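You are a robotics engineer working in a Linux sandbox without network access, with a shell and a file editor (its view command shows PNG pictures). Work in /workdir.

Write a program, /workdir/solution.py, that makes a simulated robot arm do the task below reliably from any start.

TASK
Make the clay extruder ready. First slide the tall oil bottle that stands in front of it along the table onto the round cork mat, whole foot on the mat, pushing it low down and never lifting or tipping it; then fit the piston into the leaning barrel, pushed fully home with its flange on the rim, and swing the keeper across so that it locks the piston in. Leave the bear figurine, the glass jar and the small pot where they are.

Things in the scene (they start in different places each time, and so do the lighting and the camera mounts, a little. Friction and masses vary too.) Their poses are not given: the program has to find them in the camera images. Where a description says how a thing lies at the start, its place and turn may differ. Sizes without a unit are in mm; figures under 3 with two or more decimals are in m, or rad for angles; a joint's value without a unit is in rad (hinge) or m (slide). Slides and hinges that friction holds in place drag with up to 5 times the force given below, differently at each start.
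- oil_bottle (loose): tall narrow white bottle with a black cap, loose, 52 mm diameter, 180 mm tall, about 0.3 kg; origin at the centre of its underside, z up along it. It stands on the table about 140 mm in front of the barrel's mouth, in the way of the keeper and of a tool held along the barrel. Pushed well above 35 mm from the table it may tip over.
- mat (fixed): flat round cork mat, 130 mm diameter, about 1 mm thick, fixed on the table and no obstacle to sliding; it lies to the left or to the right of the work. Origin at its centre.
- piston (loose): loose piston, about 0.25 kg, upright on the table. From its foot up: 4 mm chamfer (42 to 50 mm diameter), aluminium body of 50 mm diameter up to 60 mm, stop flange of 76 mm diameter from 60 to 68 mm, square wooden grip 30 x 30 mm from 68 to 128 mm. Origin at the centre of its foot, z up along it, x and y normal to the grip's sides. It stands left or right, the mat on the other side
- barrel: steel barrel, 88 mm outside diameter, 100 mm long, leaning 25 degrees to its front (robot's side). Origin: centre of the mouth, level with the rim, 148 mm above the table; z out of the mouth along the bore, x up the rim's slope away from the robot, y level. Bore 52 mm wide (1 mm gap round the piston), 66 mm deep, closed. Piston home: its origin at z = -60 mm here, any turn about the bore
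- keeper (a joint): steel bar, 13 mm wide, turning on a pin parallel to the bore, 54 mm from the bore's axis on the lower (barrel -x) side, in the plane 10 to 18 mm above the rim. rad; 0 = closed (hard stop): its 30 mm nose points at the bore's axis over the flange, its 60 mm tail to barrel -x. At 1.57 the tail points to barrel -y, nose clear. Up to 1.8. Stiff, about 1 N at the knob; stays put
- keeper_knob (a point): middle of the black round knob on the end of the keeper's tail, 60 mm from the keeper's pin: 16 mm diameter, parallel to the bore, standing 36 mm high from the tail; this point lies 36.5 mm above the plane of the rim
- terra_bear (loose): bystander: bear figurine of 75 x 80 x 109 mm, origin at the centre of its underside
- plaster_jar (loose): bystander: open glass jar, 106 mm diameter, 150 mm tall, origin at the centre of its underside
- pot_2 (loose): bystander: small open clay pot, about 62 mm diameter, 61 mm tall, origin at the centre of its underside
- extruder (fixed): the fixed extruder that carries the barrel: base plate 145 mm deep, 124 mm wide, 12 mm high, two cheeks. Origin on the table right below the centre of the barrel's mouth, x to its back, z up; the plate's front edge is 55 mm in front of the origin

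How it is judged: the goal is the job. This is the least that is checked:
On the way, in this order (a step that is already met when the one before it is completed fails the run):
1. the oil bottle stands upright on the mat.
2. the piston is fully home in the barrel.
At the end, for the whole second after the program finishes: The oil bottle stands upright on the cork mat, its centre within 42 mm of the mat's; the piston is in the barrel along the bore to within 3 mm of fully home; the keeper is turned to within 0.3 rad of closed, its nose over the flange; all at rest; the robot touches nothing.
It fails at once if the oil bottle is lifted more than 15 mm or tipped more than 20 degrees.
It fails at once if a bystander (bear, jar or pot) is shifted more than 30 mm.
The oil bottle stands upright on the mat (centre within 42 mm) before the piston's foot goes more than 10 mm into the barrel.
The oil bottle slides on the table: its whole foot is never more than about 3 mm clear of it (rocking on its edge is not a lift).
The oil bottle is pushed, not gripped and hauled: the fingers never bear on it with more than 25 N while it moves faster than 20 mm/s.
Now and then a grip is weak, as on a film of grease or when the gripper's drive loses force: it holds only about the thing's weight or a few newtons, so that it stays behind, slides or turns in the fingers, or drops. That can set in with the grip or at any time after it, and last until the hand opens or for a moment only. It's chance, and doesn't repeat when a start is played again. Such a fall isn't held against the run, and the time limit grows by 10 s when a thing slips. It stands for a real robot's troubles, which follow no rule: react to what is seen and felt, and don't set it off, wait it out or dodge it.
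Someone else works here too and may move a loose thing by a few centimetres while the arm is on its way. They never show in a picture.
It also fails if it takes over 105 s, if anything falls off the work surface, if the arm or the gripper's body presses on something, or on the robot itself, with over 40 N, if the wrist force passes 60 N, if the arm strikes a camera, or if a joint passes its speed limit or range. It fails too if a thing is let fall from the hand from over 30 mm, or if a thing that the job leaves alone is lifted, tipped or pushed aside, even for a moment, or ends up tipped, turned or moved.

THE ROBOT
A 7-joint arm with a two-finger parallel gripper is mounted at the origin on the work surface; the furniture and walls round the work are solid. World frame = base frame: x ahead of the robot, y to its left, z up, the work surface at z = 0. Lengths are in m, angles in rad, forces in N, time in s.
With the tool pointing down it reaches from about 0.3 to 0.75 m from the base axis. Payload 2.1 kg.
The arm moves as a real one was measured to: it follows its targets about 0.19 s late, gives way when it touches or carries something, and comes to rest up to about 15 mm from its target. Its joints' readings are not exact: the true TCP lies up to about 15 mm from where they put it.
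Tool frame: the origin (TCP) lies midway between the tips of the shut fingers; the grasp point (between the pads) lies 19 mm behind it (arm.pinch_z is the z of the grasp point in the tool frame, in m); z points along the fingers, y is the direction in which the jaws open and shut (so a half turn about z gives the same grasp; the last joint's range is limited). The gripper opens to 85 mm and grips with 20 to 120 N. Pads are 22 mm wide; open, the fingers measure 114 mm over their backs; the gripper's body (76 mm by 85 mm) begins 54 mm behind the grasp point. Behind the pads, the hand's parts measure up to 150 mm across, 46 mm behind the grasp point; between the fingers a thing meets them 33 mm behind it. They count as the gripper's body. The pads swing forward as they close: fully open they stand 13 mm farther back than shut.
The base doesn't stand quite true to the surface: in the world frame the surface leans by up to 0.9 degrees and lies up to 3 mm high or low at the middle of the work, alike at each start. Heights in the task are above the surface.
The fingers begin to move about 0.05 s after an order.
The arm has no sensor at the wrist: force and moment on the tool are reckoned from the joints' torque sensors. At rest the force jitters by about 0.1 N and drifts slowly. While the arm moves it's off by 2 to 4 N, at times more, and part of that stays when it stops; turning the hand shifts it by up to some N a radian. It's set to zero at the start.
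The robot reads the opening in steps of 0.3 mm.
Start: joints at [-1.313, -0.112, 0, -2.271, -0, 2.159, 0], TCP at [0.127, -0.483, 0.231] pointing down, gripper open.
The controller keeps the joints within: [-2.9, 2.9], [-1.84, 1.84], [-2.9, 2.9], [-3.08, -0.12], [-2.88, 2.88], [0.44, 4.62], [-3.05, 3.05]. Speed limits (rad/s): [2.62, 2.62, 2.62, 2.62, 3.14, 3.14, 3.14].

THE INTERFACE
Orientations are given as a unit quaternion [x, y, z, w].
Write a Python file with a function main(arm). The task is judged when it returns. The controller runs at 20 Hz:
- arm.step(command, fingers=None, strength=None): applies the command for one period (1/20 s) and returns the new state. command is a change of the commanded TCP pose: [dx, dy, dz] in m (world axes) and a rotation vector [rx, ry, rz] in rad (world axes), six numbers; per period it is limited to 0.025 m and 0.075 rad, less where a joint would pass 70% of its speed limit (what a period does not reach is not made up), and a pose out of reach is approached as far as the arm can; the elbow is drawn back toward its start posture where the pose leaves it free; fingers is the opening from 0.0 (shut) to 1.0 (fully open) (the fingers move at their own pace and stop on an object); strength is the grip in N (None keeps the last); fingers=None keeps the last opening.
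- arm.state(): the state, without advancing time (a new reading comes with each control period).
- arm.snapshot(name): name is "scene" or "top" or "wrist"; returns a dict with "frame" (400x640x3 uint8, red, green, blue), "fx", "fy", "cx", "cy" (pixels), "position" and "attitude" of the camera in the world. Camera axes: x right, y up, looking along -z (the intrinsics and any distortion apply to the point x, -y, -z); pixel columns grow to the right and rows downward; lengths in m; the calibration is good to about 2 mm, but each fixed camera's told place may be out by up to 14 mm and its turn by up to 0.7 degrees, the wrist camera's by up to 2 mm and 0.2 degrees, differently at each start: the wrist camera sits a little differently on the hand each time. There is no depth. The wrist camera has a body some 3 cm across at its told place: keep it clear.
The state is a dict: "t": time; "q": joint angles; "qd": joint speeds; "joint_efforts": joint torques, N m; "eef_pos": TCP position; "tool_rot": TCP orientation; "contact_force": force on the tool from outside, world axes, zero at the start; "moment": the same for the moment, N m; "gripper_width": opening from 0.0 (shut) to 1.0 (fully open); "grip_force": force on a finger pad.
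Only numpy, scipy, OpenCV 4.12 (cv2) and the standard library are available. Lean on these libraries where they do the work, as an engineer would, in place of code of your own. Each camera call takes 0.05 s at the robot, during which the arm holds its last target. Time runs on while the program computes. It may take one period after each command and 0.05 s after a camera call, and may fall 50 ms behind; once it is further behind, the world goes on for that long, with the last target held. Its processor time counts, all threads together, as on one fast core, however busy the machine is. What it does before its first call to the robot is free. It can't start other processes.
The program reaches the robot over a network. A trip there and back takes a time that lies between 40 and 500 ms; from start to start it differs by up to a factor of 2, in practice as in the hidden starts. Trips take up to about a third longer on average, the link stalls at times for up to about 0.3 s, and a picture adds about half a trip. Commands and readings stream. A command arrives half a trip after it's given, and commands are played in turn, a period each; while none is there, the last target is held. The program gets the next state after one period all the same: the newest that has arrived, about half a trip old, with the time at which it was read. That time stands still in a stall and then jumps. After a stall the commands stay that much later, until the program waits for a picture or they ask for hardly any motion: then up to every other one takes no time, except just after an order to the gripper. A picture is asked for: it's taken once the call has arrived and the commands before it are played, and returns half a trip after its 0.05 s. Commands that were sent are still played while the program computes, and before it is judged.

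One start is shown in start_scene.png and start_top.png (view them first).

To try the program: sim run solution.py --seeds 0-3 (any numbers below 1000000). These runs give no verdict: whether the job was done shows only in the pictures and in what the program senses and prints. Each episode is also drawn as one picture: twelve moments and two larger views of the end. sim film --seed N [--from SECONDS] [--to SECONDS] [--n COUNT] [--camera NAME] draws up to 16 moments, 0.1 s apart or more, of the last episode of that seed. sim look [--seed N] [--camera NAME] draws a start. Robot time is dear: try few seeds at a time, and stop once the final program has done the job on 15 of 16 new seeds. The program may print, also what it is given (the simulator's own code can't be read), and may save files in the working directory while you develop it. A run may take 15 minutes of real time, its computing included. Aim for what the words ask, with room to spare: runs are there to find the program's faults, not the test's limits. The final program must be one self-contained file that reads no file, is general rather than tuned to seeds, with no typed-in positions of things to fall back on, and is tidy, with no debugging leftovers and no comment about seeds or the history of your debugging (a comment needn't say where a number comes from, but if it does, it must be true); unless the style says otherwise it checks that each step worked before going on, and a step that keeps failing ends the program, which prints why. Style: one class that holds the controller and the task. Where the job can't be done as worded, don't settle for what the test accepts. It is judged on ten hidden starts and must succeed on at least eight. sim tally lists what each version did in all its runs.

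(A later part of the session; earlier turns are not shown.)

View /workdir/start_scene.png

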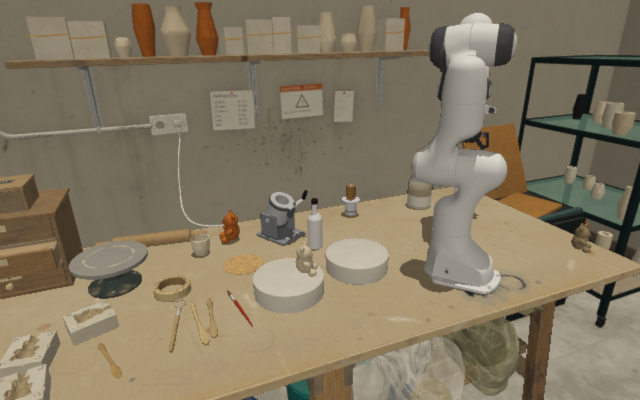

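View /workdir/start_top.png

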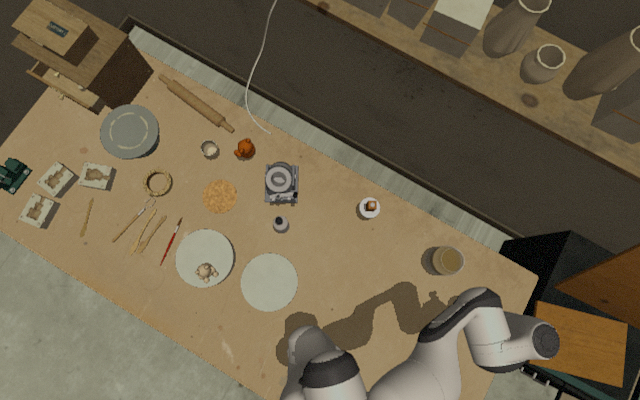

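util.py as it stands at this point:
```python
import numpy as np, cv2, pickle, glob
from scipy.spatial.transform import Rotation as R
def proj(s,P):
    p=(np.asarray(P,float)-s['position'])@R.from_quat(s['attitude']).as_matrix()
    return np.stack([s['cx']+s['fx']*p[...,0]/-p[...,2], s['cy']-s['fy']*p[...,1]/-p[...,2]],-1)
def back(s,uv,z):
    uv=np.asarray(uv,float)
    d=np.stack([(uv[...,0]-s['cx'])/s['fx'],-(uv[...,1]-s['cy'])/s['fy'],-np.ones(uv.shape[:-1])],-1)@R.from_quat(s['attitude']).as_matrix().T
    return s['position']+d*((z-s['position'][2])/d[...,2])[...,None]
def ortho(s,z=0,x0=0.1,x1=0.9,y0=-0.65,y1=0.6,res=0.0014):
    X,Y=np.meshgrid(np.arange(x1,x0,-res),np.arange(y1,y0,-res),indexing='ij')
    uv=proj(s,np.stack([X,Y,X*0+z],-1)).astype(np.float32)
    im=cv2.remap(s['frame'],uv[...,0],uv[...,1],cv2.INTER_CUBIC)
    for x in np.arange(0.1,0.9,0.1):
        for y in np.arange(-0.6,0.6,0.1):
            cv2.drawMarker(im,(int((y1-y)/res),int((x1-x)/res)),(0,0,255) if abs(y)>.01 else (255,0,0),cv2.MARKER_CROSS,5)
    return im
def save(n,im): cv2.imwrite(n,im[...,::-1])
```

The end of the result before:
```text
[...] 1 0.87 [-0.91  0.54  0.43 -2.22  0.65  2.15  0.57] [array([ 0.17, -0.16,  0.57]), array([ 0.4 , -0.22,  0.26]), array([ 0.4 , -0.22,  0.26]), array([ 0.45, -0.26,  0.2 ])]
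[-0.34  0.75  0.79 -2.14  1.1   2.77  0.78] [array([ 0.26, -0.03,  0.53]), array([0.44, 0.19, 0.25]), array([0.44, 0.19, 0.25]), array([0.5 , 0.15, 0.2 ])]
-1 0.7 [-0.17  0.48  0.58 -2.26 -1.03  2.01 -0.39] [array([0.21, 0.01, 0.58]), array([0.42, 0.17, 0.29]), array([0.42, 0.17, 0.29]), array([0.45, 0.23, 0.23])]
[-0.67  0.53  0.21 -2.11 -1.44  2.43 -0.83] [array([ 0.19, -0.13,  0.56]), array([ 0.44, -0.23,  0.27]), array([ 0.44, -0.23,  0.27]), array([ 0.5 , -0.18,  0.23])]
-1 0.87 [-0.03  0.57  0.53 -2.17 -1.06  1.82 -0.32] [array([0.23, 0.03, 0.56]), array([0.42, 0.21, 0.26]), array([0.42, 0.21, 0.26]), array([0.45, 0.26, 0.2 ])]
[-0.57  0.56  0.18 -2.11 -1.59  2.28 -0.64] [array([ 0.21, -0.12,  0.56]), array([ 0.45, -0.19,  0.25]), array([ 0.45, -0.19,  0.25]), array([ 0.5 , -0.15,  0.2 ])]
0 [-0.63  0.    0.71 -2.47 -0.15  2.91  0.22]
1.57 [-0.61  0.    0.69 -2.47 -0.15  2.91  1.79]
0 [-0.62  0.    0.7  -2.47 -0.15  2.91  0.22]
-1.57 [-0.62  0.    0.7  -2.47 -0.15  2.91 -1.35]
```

```bash
cd /workdir; cat > coarse.py <<'E'
import numpy as np, cv2
from util import proj, back
RES=0.002; X0,Y0=0.25,-0.6
GX,GY=np.meshgrid(np.arange(X0,0.8,RES),np.arange(Y0,0.62,RES),indexing='ij')
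def plan(s,img,z):
    uv=proj(s,np.stack([GX,GY,GX*0+z],-1)).astype(np.float32)
    return cv2.remap(img,uv[...,0],uv[...,1],cv2.INTER_LINEAR)
def ring(m,a,b):
    n=int(b/RES)+1; r=np.hypot(*np.mgrid[-n:n+1,-n:n+1])*RES
    k=((r>=a)&(r<=b)).astype(np.float32); return cv2.filter2D(m,-1,k/k.sum())
def best(sc):
    i=np.unravel_index(np.argmax(sc),sc.shape); return np.array([GX[i],GY[i]]),sc[i]
def coarse(s):
    f=cv2.GaussianBlur(s['frame'].astype(np.float32),(0,0),.6)+4
    c=np.log(f[...,0]/f[...,2]); c-=np.median(plan(s,c,0)[:200])
    grey=np.clip((-c-.08)/.12,0,1); warm=np.clip((c-.08)/.1,0,1); wood=np.clip((c-.1)/.3,0,1)
    v=f.max(2); dark=np.clip((.45-v/np.median(plan(s,v,0)[:200]))/.15,0,1)*(1-wood)
    o={}
    m=plan(s,warm,0); o['mat']=best(ring(m,0.04,.063)-ring(m,.068,.08))
    m=plan(s,grey,.066); o['piston']=best(np.minimum(ring(m,.026,.037)-ring(m,.041,.05),1.5*ring(plan(s,wood,.11),0,.018)))
    m=plan(s,grey,.012); cand=[]
    u,w=np.mgrid[-55:56,-55:56]*RES
    for yaw in np.radians(np.arange(-40,41,2.5)):
        a=u*np.cos(yaw)+w*np.sin(yaw); b=-u*np.sin(yaw)+w*np.cos(yaw)
        d=np.maximum(np.maximum(-.055-a,a-.09),abs(b)-.062)
        i=(d<0)&(d>-.03); e=(d>0)&(d<.015)&(a<.04)
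        xy,sc=best(cv2.filter2D(m,-1,(i/i.sum()-e/e.sum()).astype(np.float32))); cand.append((sc,yaw,xy))
    sc,yaw,xy=max(cand,key=lambda t:t[0]); o['ext']=(xy,sc,yaw)
    m=plan(s,grey,.08); o['bottle']=best(np.minimum(ring(m,0,.024)-ring(m,.036,.046),1.5*ring(plan(s,dark,.175),0,.011)))
    return o
if __name__=='__main__':
    import glob,pickle,time
    for f in sorted(glob.glob('data/p0_*')):
        t=time.time();o=coarse(pickle.load(open(f,'rb'))['top']);print(time.time()-t,{k:[np.round(x,3).tolist() for x in v] for k,v in o.items()})
E
python3 coarse.py
```

```text
0.37024378776550293 {'mat': [[0.462, -0.25], 0.9869999885559082], 'piston': [[0.556, 0.452], 0.7879999876022339], 'ext': [[0.6, 0.104], 0.9139999747276306, 0.218], 'bottle': [[0.46, 0.074], 0.9980000257492065]}
0.33889055252075195 {'mat': [[0.472, -0.278], 0.9800000190734863], 'piston': [[0.576, 0.296], 0.8199999928474426], 'ext': [[0.622, 0.146], 0.9309999942779541, 0.0], 'bottle': [[0.578, 0.104], 0.531000018119812]}
0.35619020462036133 {'mat': [[0.532, 0.384], 0.9620000123977661], 'piston': [[0.488, -0.184], 0.9129999876022339], 'ext': [[0.582, 0.066], 0.9279999732971191, -0.175], 'bottle': [[0.444, 0.096], 0.9990000128746033]}
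0.35608530044555664 {'mat': [[0.446, -0.238], 0.9829999804496765], 'piston': [[0.55, 0.342], 0.8209999799728394], 'ext': [[0.59, -0.032], 0.9120000004768372, -0.218], 'bottle': [[0.46, 0.006], 1.0]}
0.36400318145751953 {'mat': [[0.504, 0.388], 0.9819999933242798], 'piston': [[0.436, -0.19], 0.7940000295639038], 'ext': [[0.572, 0.002], 0.925000011920929, -0.087], 'bottle': [[0.424, 0.014], 0.8690000176429749]}
0.3551969528198242 {'mat': [[0.544, 0.374], 0.984000027179718], 'piston': [[0.462, -0.18], 0.7590000033378601], 'ext': [[0.578, -0.006], 0.921999990940094, -0.175], 'bottle': [[0.444, 0.018], 0.996999979019165]}
```

```bash
cd /workdir; python3 - <<'E'
s=open('coarse.py').read()
s=s.replace("o['bottle']=best(np.minimum(ring(m,0,.024)-ring(m,.036,.046),1.5*ring(plan(s,dark,.175),0,.011)))","p=xy-.14*np.array([np.cos(yaw),np.sin(yaw)]); o['bottle']=best((ring(m,0,.026)-ring(m,.034,.044))*(np.hypot(GX-p[0],GY-p[1])<.08))")
open('coarse.py','w').write(s)
E
python3 coarse.py
cat > probe1_body.py <<'E'
import pickle,time,os
from scipy.spatial.transform import Rotation as R, Slerp
def tool(head,tilt,spin=0):
    return (R.from_euler('z',head)*R.from_euler('y',-tilt)*R.from_euler('x',np.pi)*R.from_euler('z',spin))
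def main(arm):
    log=[];shots=[]
    s=arm.state(); C=dict(p=s['eef_pos'].copy(),r=R.from_quat(s['tool_rot']))
    def step(p,r,f=None):
        st=arm.step(np.r_[p-C['p'],(r*C['r'].inv()).as_rotvec()],f); C['p']=p;C['r']=r; log.append((p,r.as_quat(),st)); return st
    def move(p,r,v=.3,w=1.,f=None,hold=14):
        p0,r0=C['p'],C['r'];T=max(np.linalg.norm(p-p0)/v,(r*r0.inv()).magnitude()/w,.3)*1.5;n=int(T*20)+1
        S=Slerp([0,1],R.concatenate([r0,r]))
        for i in range(1,n+1):
            u=i/n;u=u*u*(3-2*u);st=step(p0+u*(p-p0),S(u),f)
        for i in range(hold): st=step(p,r)
        print('t %.1f'%st['t'],'err',np.round((st['eef_pos']-p)*1e3,1),np.round(np.degrees((R.from_quat(st['tool_rot'])*r.inv()).as_rotvec()),2),'F',np.round(st['contact_force'],1),'q',np.round(st['q'],2))
    def shot(tag,cam='wrist'):
        x=arm.snapshot(cam);x['state']=arm.state();x['tag']=tag;shots.append(x);return x
    o=coarse(shot('top','top'))
    xy,_,yaw=o['ext'];B=R.from_euler('z',yaw)*R.from_euler('y',-np.radians(25));M=np.r_[xy,.148]
    move(C['p']+[0,0,.1],C['r'],hold=0)
    move(np.r_[.4,-.15,.33],tool(-.3,0),hold=0)
    move(M+B.apply([0,0,.13]),tool(yaw,np.radians(25)));shot('barrel')
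    move(M+B.apply([0.02,0,.08]),tool(yaw,np.radians(25)));shot('barrel')
    b=o['bottle'][0];d=o['mat'][0]-b;h=yaw+np.sign(d[1])*np.pi/2;d=np.array([np.cos(h),np.sin(h)])
    move(np.r_[b,.3],tool(yaw,0),hold=0)
    move(np.r_[b-.08*d,.25],tool(h,.78,np.pi),f=.42);shot('bottle')
    move(np.r_[b-.08*d,.1],tool(h,.78,np.pi));shot('bottle')
    move(np.r_[b-.06*d,.04],tool(h,.78,np.pi));shot('bottle');shot('scene','scene');shot('top2','top')
    move(np.r_[b-.08*d,.27],tool(h,.78,np.pi),hold=0)
    p=o['piston'][0]
    move(np.r_[p,.24],tool(0,0),f=1.);shot('piston')
    move(np.r_[p,.16],tool(0,0));shot('piston')
    pickle.dump(dict(log=log,shots=shots,o=o),open('data/p1_%d.pkl'%(o['ext'][0][1]*1000),'wb'))
E
(grep -v '^def save' util.py; sed '/__main__/,$d;/from util/d' coarse.py; cat probe1_body.py) > probe1.py; sim run probe1.py --seeds 1,4
```

```text
0.37287259101867676 {'mat': [[0.462, -0.25], 0.9869999885559082], 'piston': [[0.556, 0.452], 0.7879999876022339], 'ext': [[0.6, 0.104], 0.9139999747276306, 0.218], 'bottle': [[0.46, 0.074], 0.9850000143051147]}
0.3606910705566406 {'mat': [[0.472, -0.278], 0.9800000190734863], 'piston': [[0.576, 0.296], 0.8199999928474426], 'ext': [[0.622, 0.146], 0.9309999942779541, 0.0], 'bottle': [[0.474, 0.138], 0.9779999852180481]}
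0.36659860610961914 {'mat': [[0.532, 0.384], 0.9620000123977661], 'piston': [[0.488, -0.184], 0.9129999876022339], 'ext': [[0.582, 0.066], 0.9279999732971191, -0.175], 'bottle': [[0.444, 0.096], 0.9850000143051147]}
0.3580210208892822 {'mat': [[0.446, -0.238], 0.9829999804496765], 'piston': [[0.55, 0.342], 0.8209999799728394], 'ext': [[0.59, -0.032], 0.9120000004768372, -0.218], 'bottle': [[0.458, 0.006], 0.9950000047683716]}
0.3528468608856201 {'mat': [[0.504, 0.388], 0.9819999933242798], 'piston': [[0.436, -0.19], 0.7940000295639038], 'ext': [[0.572, 0.002], 0.925000011920929, -0.087], 'bottle': [[0.428, 0.014], 0.9800000190734863]}
0.3526608943939209 {'mat': [[0.544, 0.374], 0.984000027179718], 'piston': [[0.462, -0.18], 0.7590000033378601], 'ext': [[0.578, -0.006], 0.921999990940094, -0.175], 'bottle': [[0.444, 0.018], 0.9819999933242798]}
seed 1: ran (23.16 s, 0.41 s of it while the program computed)
  peaks (forces smoothed over 0.04 s; joint_speed as a share of its limit): {'wrist_N': 1.85, 'joint_speed': 0.49}
  printed:
    t 1.1 err [  0.4  -1.5 -74.9] [ 0.2   0.05 -0.  ] F [ 1.9  1.7 -0.9] q [-1.31 -0.13 -0.   -2.22  0.    2.09  0.  ]
    t 3.3 err [-23.5 -21.3  -3.3] [-1.05  0.63 -4.78] F [-0.2  5.1 -0.7] q [-0.74 -0.47  0.28 -2.35  0.11  1.89 -0.14]
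    t 5.5 err [-5.3 -1.1 -2.4] [ 0.43  0.92 -0.85] F [0.1 6.8 2.9] q [-0.15 -0.26  0.31 -2.49  0.22  2.66 -0.2 ]
    t 7.0 err [-6.6 -2.5 -3.9] [0.02 0.76 0.51] F [1.8 7.1 1.8] q [-0.06 -0.08  0.22 -2.42  0.12  2.76 -0.16]
    t 8.0 err [ 54.1  12.3 -40.8] [ 2.96 -9.07  0.76] F [ 2.1  6.4 -0.5] q [-0.01 -0.2   0.16 -2.34  0.08  2.3  -0.13]
    t 11.3 err [-1.   2.4 -4. ] [ 1.49 -0.24 -1.04] F [-2.7  7.9 -3.9] q [ 0.47  0.02  0.22 -2.17 -0.67  1.73 -0.8 ]
    t 13.1 err [-4.8 -3.2 -3.6] [-0.04  1.24 -0.34] F [-4.3  7.9 -2.8] q [ 0.6   0.28  0.07 -2.24 -0.76  1.97 -0.62]
    t 14.5 err [-4.9 -3.  -2.2] [ 0.01  1.31 -0.28] F [-5.5  8.8 -4.2] q [ 0.67  0.4  -0.06 -2.25 -0.81  2.1  -0.56]
    t 16.5 err [  8.7  -4.8 -51.1] [-0.01 -1.34 -0.1 ] F [-4.9  7.9 -4.1] q [ 0.76  0.07 -0.08 -2.2  -0.71  1.8  -0.77]
    t 20.1 err [-5.2 -8.7 -1.5] [-1.14  0.28  0.93] F [ 0.5  3.8 -1.3] q [ 0.75  0.54 -0.1  -1.35  0.04  1.87  0.64]
    t 21.5 err [-1.  -2.9 -6.1] [-0.61  0.65  0.73] F [2.3 6.3 0.8] q [ 0.73  0.63 -0.06 -1.43  0.04  2.04  0.65]
seed 4: ran (24.2 s, 0.41 s of it while the program computed)
  peaks (forces smoothed over 0.04 s; joint_speed as a share of its limit): {'wrist_N': 1.88, 'joint_speed': 0.52}
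  printed:
    t 1.2 err [  0.1  -0.5 -93.7] [ 0.08  0.02 -0.  ] F [ 1.9  1.8 -2.9] q [-1.31 -0.12 -0.   -2.26  0.    2.14  0.  ]
    t 3.4 err [-31.2 -35.1  -3.4] [-0.95  0.6  -7.03] F [ 6.7 -1.   0. ] q [-0.78 -0.47  0.28 -2.35  0.11  1.89 -0.14]
    t 5.2 err [-4.   0.5 -2.6] [0.17 1.11 0.52] F [4.  1.2 0. ] q [-0.4  -0.36  0.44 -2.57  0.14  2.64  0.1 ]
    t 7.0 err [-7.5 -2.9 -4.5] [-0.06  0.93  0.34] F [ 4.8 -0.5  1.1] q [-0.33 -0.17  0.34 -2.51 -0.06  2.77  0.23]
    t 8.1 err [ 80.9 -19.5 -65.4] [ -3.53 -15.56  -0.62] F [ 4.9 -0.2 -1.4] q [-0.24 -0.22  0.25 -2.46 -0.02  2.52  0.22]
    t 11.3 err [-1.6 -2.8 -3.2] [-1.12 -0.12  1.13] F [1.2 2.9 0.4] q [-0.36 -0.14 -0.17 -2.36  0.7   1.82  0.87]
    t 13.2 err [-7.7  1.4 -3.8] [-0.07  1.52  0.32] F [1.9 2.3 0.8] q [-0.41  0.16 -0.1  -2.43  0.85  2.06  0.62]
    t 14.9 err [-7.7  1.8 -1.7] [-0.05  1.48  0.3 ] F [ 1.3  1.9 -0.6] q [-0.46  0.3   0.02 -2.42  0.94  2.18  0.53]
    t 17.2 err [  9.7   5.6 -74.3] [ 0.3  -0.92  0.14] F [ 1.1  1.  -2.7] q [-0.55 -0.03  0.04 -2.39  0.8   1.92  0.77]
    t 20.8 err [ 2.2  1.2 -3. ] [ 1.07  0.78 -1.19] F [5.9 1.  0.4] q [-0.41 -0.11  0.03 -2.25  0.02  2.12 -0.36]
    t 22.4 err [-2.2  3.  -4.5] [ 0.94  0.66 -1.09] F [5.7 2.2 1.1] q [-0.4  -0.01  0.03 -2.37  0.02  2.34 -0.36]
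seed 1 drawn, picture: /workdir/pics/film_8_1.png
seed 4 drawn, picture: /workdir/pics/film_8_4.png
2 run
```

```bash
cd /workdir; python3 -c "
from util import *
for k,f in enumerate(sorted(glob.glob('data/p1_*'))):
  d=pickle.load(open(f,'rb')); ims=[s['frame'] for s in d['shots'][1:]]
  save('ab'[k]+'.png',np.vstack([np.hstack(ims[i:i+3]) for i in (0,3,6)]))
np.set_printoptions(precision=1,suppress=True,linewidth=150)
for i in range(60,130,1):
  p,r,s=d['log'][i];print(i,'%.2f'%s['t'],p*1e3,(s['eef_pos']-p)*1e3,s['contact_force'])
"
```

View /workdir/a.png

View /workdir/b.png

View /workdir/pics/film_8_1.png

```text
60 3.63 [ 415.2 -124.8  323.3] [-23.4 -24.4   3.5] [ 2.9  4.1 -1.5]
61 3.68 [ 420.2 -116.6  321.1] [-27.1 -31.2   5.4] [ 2.   4.8 -1.7]
62 3.73 [ 425.7 -107.5  318.7] [-31.  -38.9   7.4] [ 2.1  4.8 -2. ]
63 3.78 [431.6 -97.7 316.1] [-34.6 -47.    9.9] [ 0.9  5.6 -1.9]
64 3.83 [437.9 -87.2 313.4] [-38.3 -55.4  12.7] [ 1.3  4.9 -2.8]
65 3.88 [444.6 -76.2 310.4] [-40.9 -62.7  15.4] [0.8 3.7 0.9]
66 3.92 [451.5 -64.8 307.4] [-42.8 -68.8  17.7] [3.7 3.9 2.1]
67 3.98 [458.6 -53.  304.3] [-43.5 -72.5  19.4] [0.2 3.5 0.7]
68 4.03 [465.9 -41.  301.1] [-44.8 -76.2  20.7] [ 0.8  6.2 -0.3]
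69 4.08 [473.2 -28.9 297.9] [-45.8 -79.   21.6] [ 2.3  5.6 -2.2]
70 4.12 [480.5 -16.9 294.7] [-47.7 -82.7  22.7] [1.3 2.2 0.6]
71 4.17 [487.7  -4.9 291.5] [-48.2 -83.9  23. ] [1.9 4.3 1.1]
72 4.23 [494.8   6.9 288.4] [-47.5 -82.3  22.7] [ 2.   4.3 -0.1]
73 4.28 [501.8  18.3 285.4] [-47.5 -81.8  22.7] [-0.6  6.5  0.7]
74 4.33 [508.4  29.3 282.5] [-47.3 -80.6  22.6] [-0.2  4.5  0.4]
75 4.38 [514.7  39.8 279.7] [-47.9 -80.7  22.8] [0.6 4.6 0.3]
76 4.42 [520.7  49.6 277.1] [-47.1 -78.2  22.3] [0.5 2.5 0.9]
77 4.47 [526.2  58.7 274.7] [-45.8 -75.   21.6] [0.2 3.7 0.5]
78 4.53 [531.1  66.9 272.5] [-44.2 -71.2  20.8] [ 0.6  6.5 -1.1]
79 4.58 [535.5  74.2 270.6] [-41.1 -64.9  19.1] [-0.8  5.2  1.6]
80 4.63 [539.2  80.3 268.9] [-38.7 -60.   17.8] [0.4 5.2 1.3]
81 4.68 [542.3  85.3 267.6] [-35.7 -54.3  16.2] [-1.1  5.7  0. ]
82 4.73 [544.5  89.  266.6] [-32.3 -48.1  14.4] [1.  6.3 1. ]
83 4.78 [545.9  91.3 266. ] [-29.2 -42.6  12.7] [0.7 7.  2.6]
84 4.83 [546.4  92.1 265.8] [-23.9 -33.2   9.9] [0.4 6.  2.7]
85 4.88 [546.4  92.1 265.8] [-19.4 -25.4   7.5] [0.4 5.3 2.3]
86 4.93 [546.4  92.1 265.8] [-15.5 -18.6   5.2] [-0.5  5.8  0.4]
87 4.98 [546.4  92.1 265.8] [-12.3 -12.8   2.9] [-0.6  4.2  1.7]
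88 5.03 [546.4  92.1 265.8] [-10.2  -8.9   1.1] [1.3 7.  1.3]
89 5.08 [546.4  92.1 265.8] [-8.2 -4.6 -1.1] [-0.5  7.   1.2]
90 5.13 [546.4  92.1 265.8] [-7.1 -2.2 -2.5] [1.2 7.2 2.7]
91 5.18 [546.4  92.1 265.8] [-6.5 -0.8 -3.5] [-0.2  7.4  3.1]
92 5.22 [546.4  92.1 265.8] [-6.1 -0.3 -3.8] [0.8 7.8 2.8]
93 5.28 [546.4  92.1 265.8] [-5.8 -0.2 -3.8] [0.4 7.8 2.3]
94 5.33 [546.4  92.1 265.8] [-5.6 -0.4 -3.5] [-0.1  8.   2.9]
95 5.38 [546.4  92.1 265.8] [-5.4 -0.6 -3.2] [0.  7.2 3. ]
96 5.43 [546.4  92.1 265.8] [-5.3 -0.8 -2.9] [-0.3  6.1  3.1]
97 5.48 [546.4  92.1 265.8] [-5.3 -1.  -2.6] [-0.4  6.5  2.9]
98 5.53 [546.4  92.1 265.8] [-5.3 -1.1 -2.4] [0.1 6.8 2.9]
99 5.83 [547.4  92.3 264.8] [-6.3 -1.4 -0.4] [-1.   5.8  2.6]
100 5.89 [550.3  93.  262. ] [-9.2 -2.   2.5] [-1.3  5.9  2.4]
101 5.93 [554.6  93.9 257.9] [-13.5  -3.    6.6] [-1.3  6.1  2.5]
102 5.99 [559.9  95.1 252.8] [-18.7  -4.1  11.5] [-2.1  6.   2.6]
103 6.03 [565.5  96.4 247.4] [-24.4  -5.3  16.9] [-1.7  5.7  2.9]
104 6.09 [571.2  97.6 241.9] [-29.7  -6.6  22.2] [-1.1  6.3  2.7]
105 6.14 [576.4  98.8 236.9] [-34.1  -7.8  26.5] [-2.4  6.3  1.7]
106 6.19 [580.7  99.7 232.8] [-37.1  -8.7  29. ] [-2.7  6.2  1.7]
107 6.24 [583.6 100.4 230. ] [-38.   -9.2  29.2] [-2.1  6.5  3.1]
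108 6.28 [584.7 100.6 229. ] [-36.7  -9.2  27.3] [-3.3  7.   0.5]
109 6.34 [584.7 100.6 229. ] [-32.6  -8.5  22.3] [-2.   5.3  1.1]
110 6.39 [584.7 100.6 229. ] [-28.5  -7.6  17.5] [-2.6  6.6  3.6]
111 6.44 [584.7 100.6 229. ] [-24.2  -6.6  12.3] [0.3 7.4 2.2]
112 6.48 [584.7 100.6 229. ] [-20.7  -5.7   8.1] [2.4 5.2 0.2]
113 6.54 [584.7 100.6 229. ] [-16.5  -4.8   2.7] [1.5 7.8 0.5]
114 6.58 [584.7 100.6 229. ] [-14.5  -4.3   0.2] [ 1.6  7.8 -0. ]
115 6.64 [584.7 100.6 229. ] [-11.5  -3.8  -3.5] [1.6 7.3 1.9]
116 6.69 [584.7 100.6 229. ] [-9.9 -3.5 -5.1] [-0.2  7.   2.3]
117 6.74 [584.7 100.6 229. ] [-8.8 -3.4 -5.7] [-0.2  6.1  1.7]
118 6.79 [584.7 100.6 229. ] [-8.  -3.3 -5.7] [0.2 6.2 1.5]
119 6.84 [584.7 100.6 229. ] [-7.5 -3.2 -5.2] [-0.   7.4  1. ]
120 6.88 [584.7 100.6 229. ] [-7.2 -3.  -4.8] [0.3 7.2 1.3]
121 6.94 [584.7 100.6 229. ] [-6.8 -2.7 -4.2] [1.3 7.3 1.4]
122 6.99 [584.7 100.6 229. ] [-6.6 -2.5 -3.9] [1.8 7.1 1.8]
123 7.28 [583.1 100.3 229.9] [-4.9 -1.9 -4.5] [1.2 6.  1.5]
124 7.35 [578.5  99.3 232.4] [-0.4 -0.9 -7. ] [1.  5.9 1.5]
125 7.39 [571.5  97.8 236.3] [  6.7   0.5 -11. ] [1.  5.8 1.6]
126 7.45 [562.5  95.9 241.4] [ 15.7   2.5 -16. ] [0.9 5.9 1.5]
127 7.49 [551.8  93.7 247.4] [ 26.3   4.7 -22. ] [0.8 6.  1.6]
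128 7.55 [540.1  91.2 254. ] [ 38.1   7.1 -28.5] [0.7 5.9 1.5]
129 7.60 [527.7  88.6 260.9] [ 49.9   9.6 -35.7] [1.2 6.5 0.6]
```

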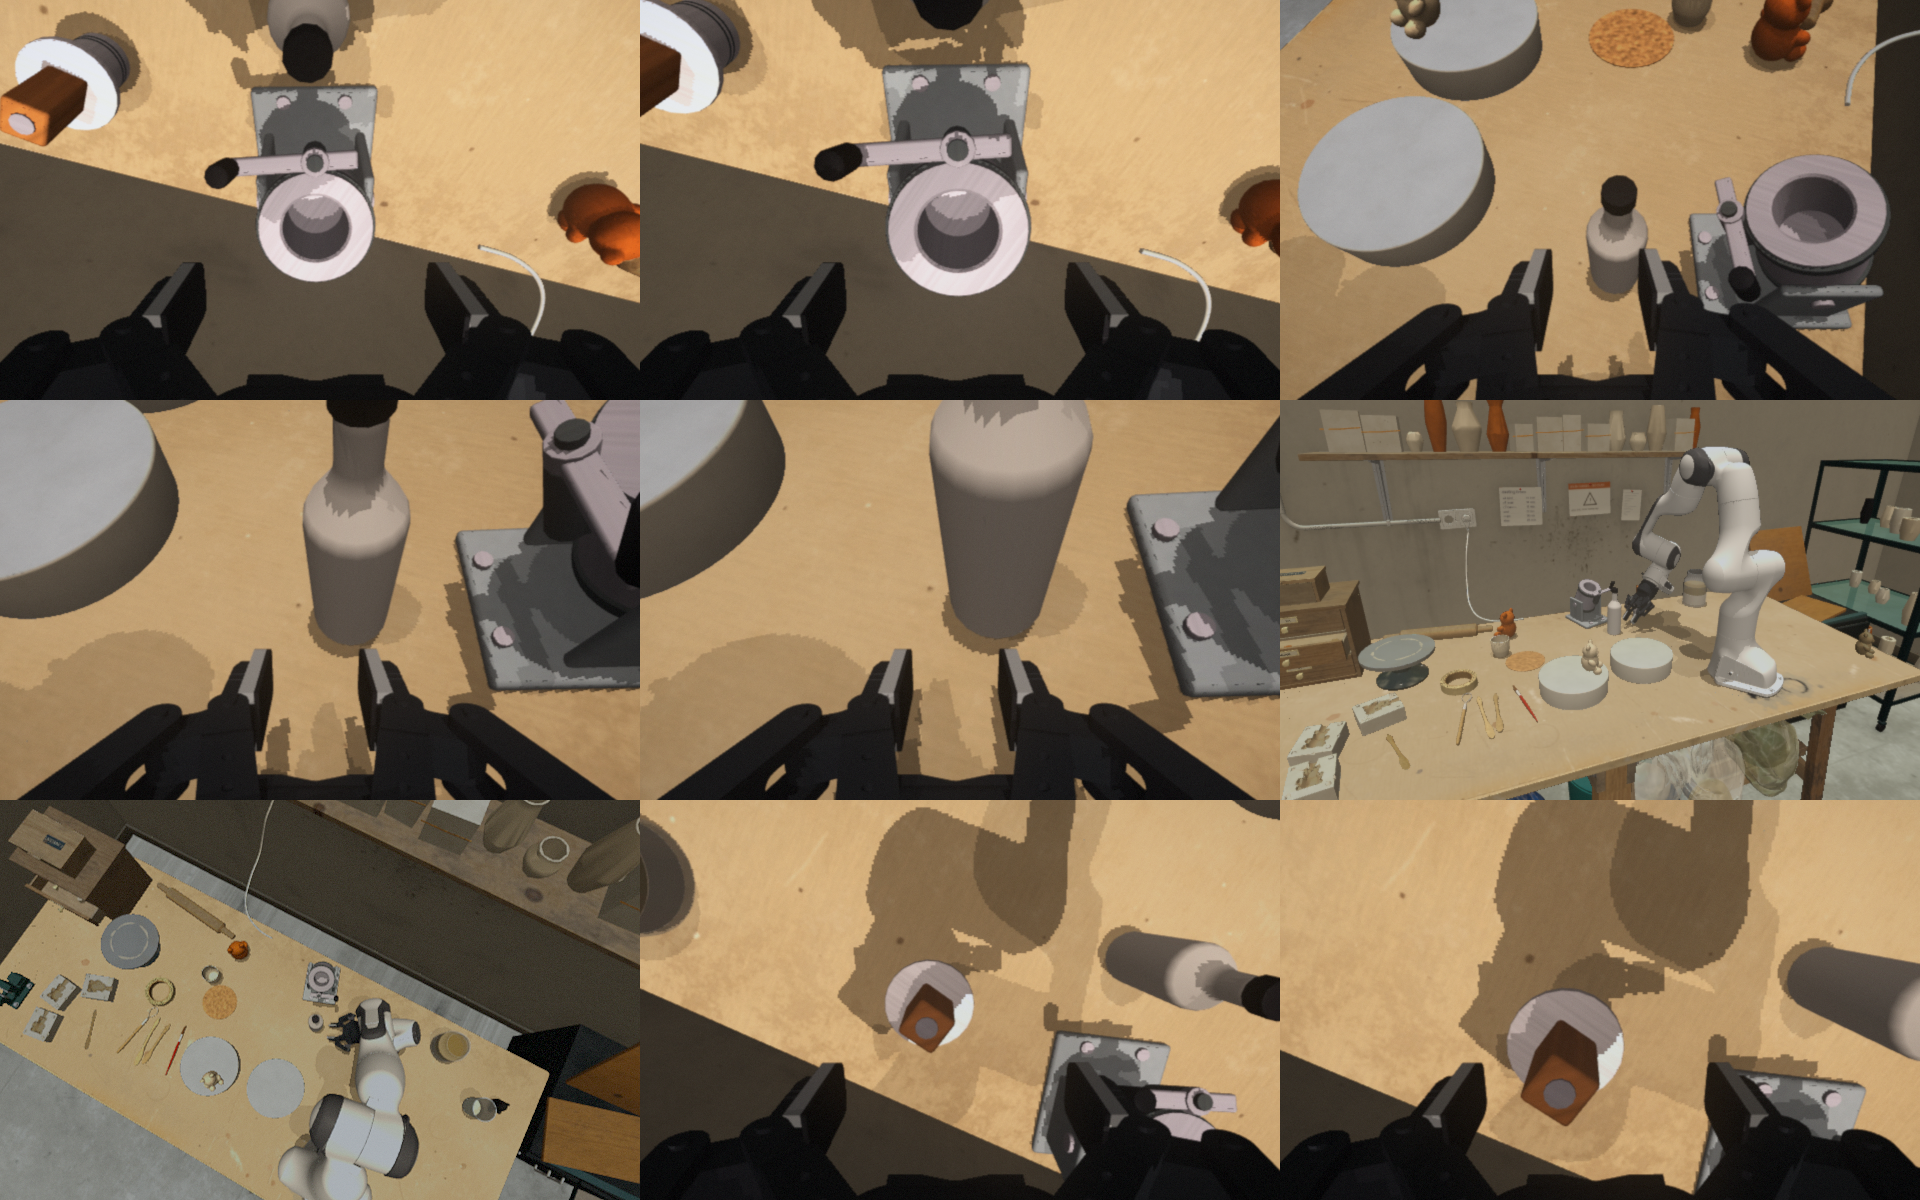

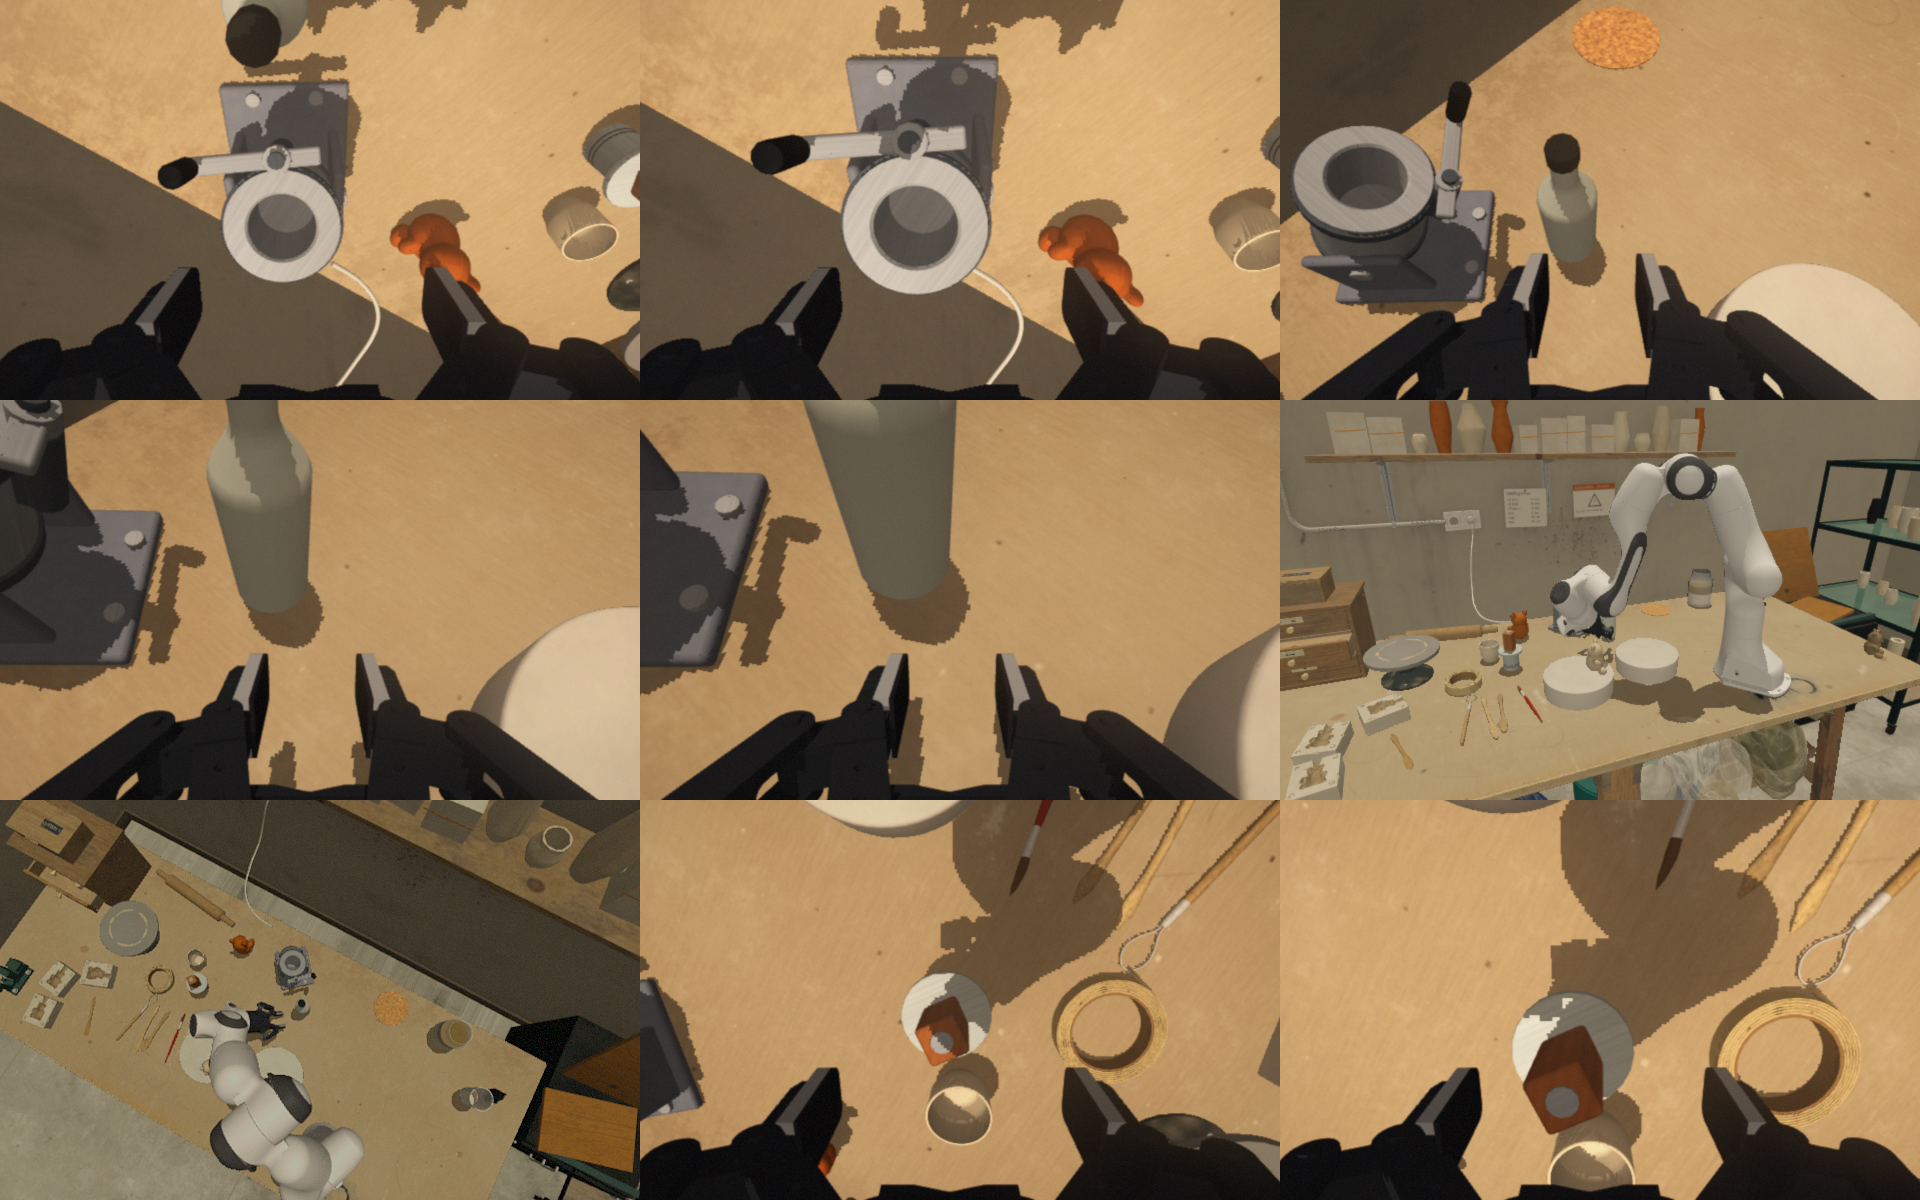

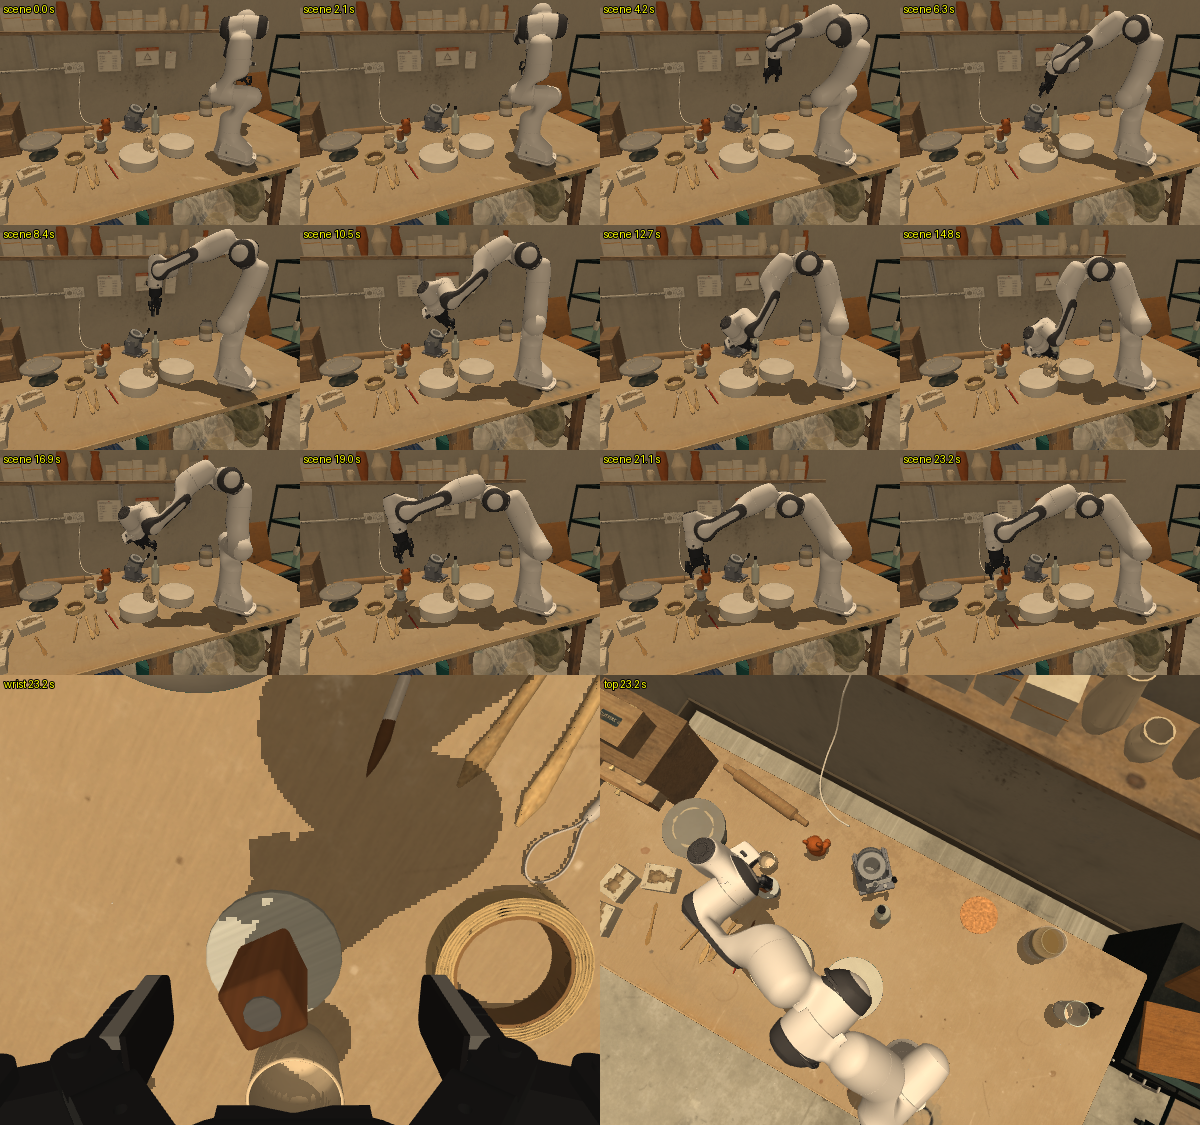

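```bash
cd /workdir; python3 -c "
from util import *
D=[pickle.load(open(f,'rb')) for f in sorted(glob.glob('data/p1_*'))]
z=lambda s,x,y,w=200,h=200,k=3:cv2.resize(s['frame'][y:y+h,x:x+w],None,fx=k,fy=k,interpolation=cv2.INTER_CUBIC)
a,b=D[0]['shots'],D[1]['shots']
print([s['tag'] for s in a])
save('a.png',np.vstack([np.hstack([z(a[2],200,110),z(a[9],190,160),z(a[7],300,250,120,120,5)]),np.hstack([z(b[2],170,110),z(b[9],200,160),z(b[7],190,165,120,120,5)])]))
"
mkdir -p looks; for s in $(seq 10 57); do f=$(sim look --seed $s --camera top | awk '{print $2}'); mv $f looks/top_$s.png; done; ls looks | wc -l
```

View /workdir/a.png

```text
['top', 'barrel', 'barrel', 'bottle', 'bottle', 'bottle', 'scene', 'top2', 'piston', 'piston']
48
```

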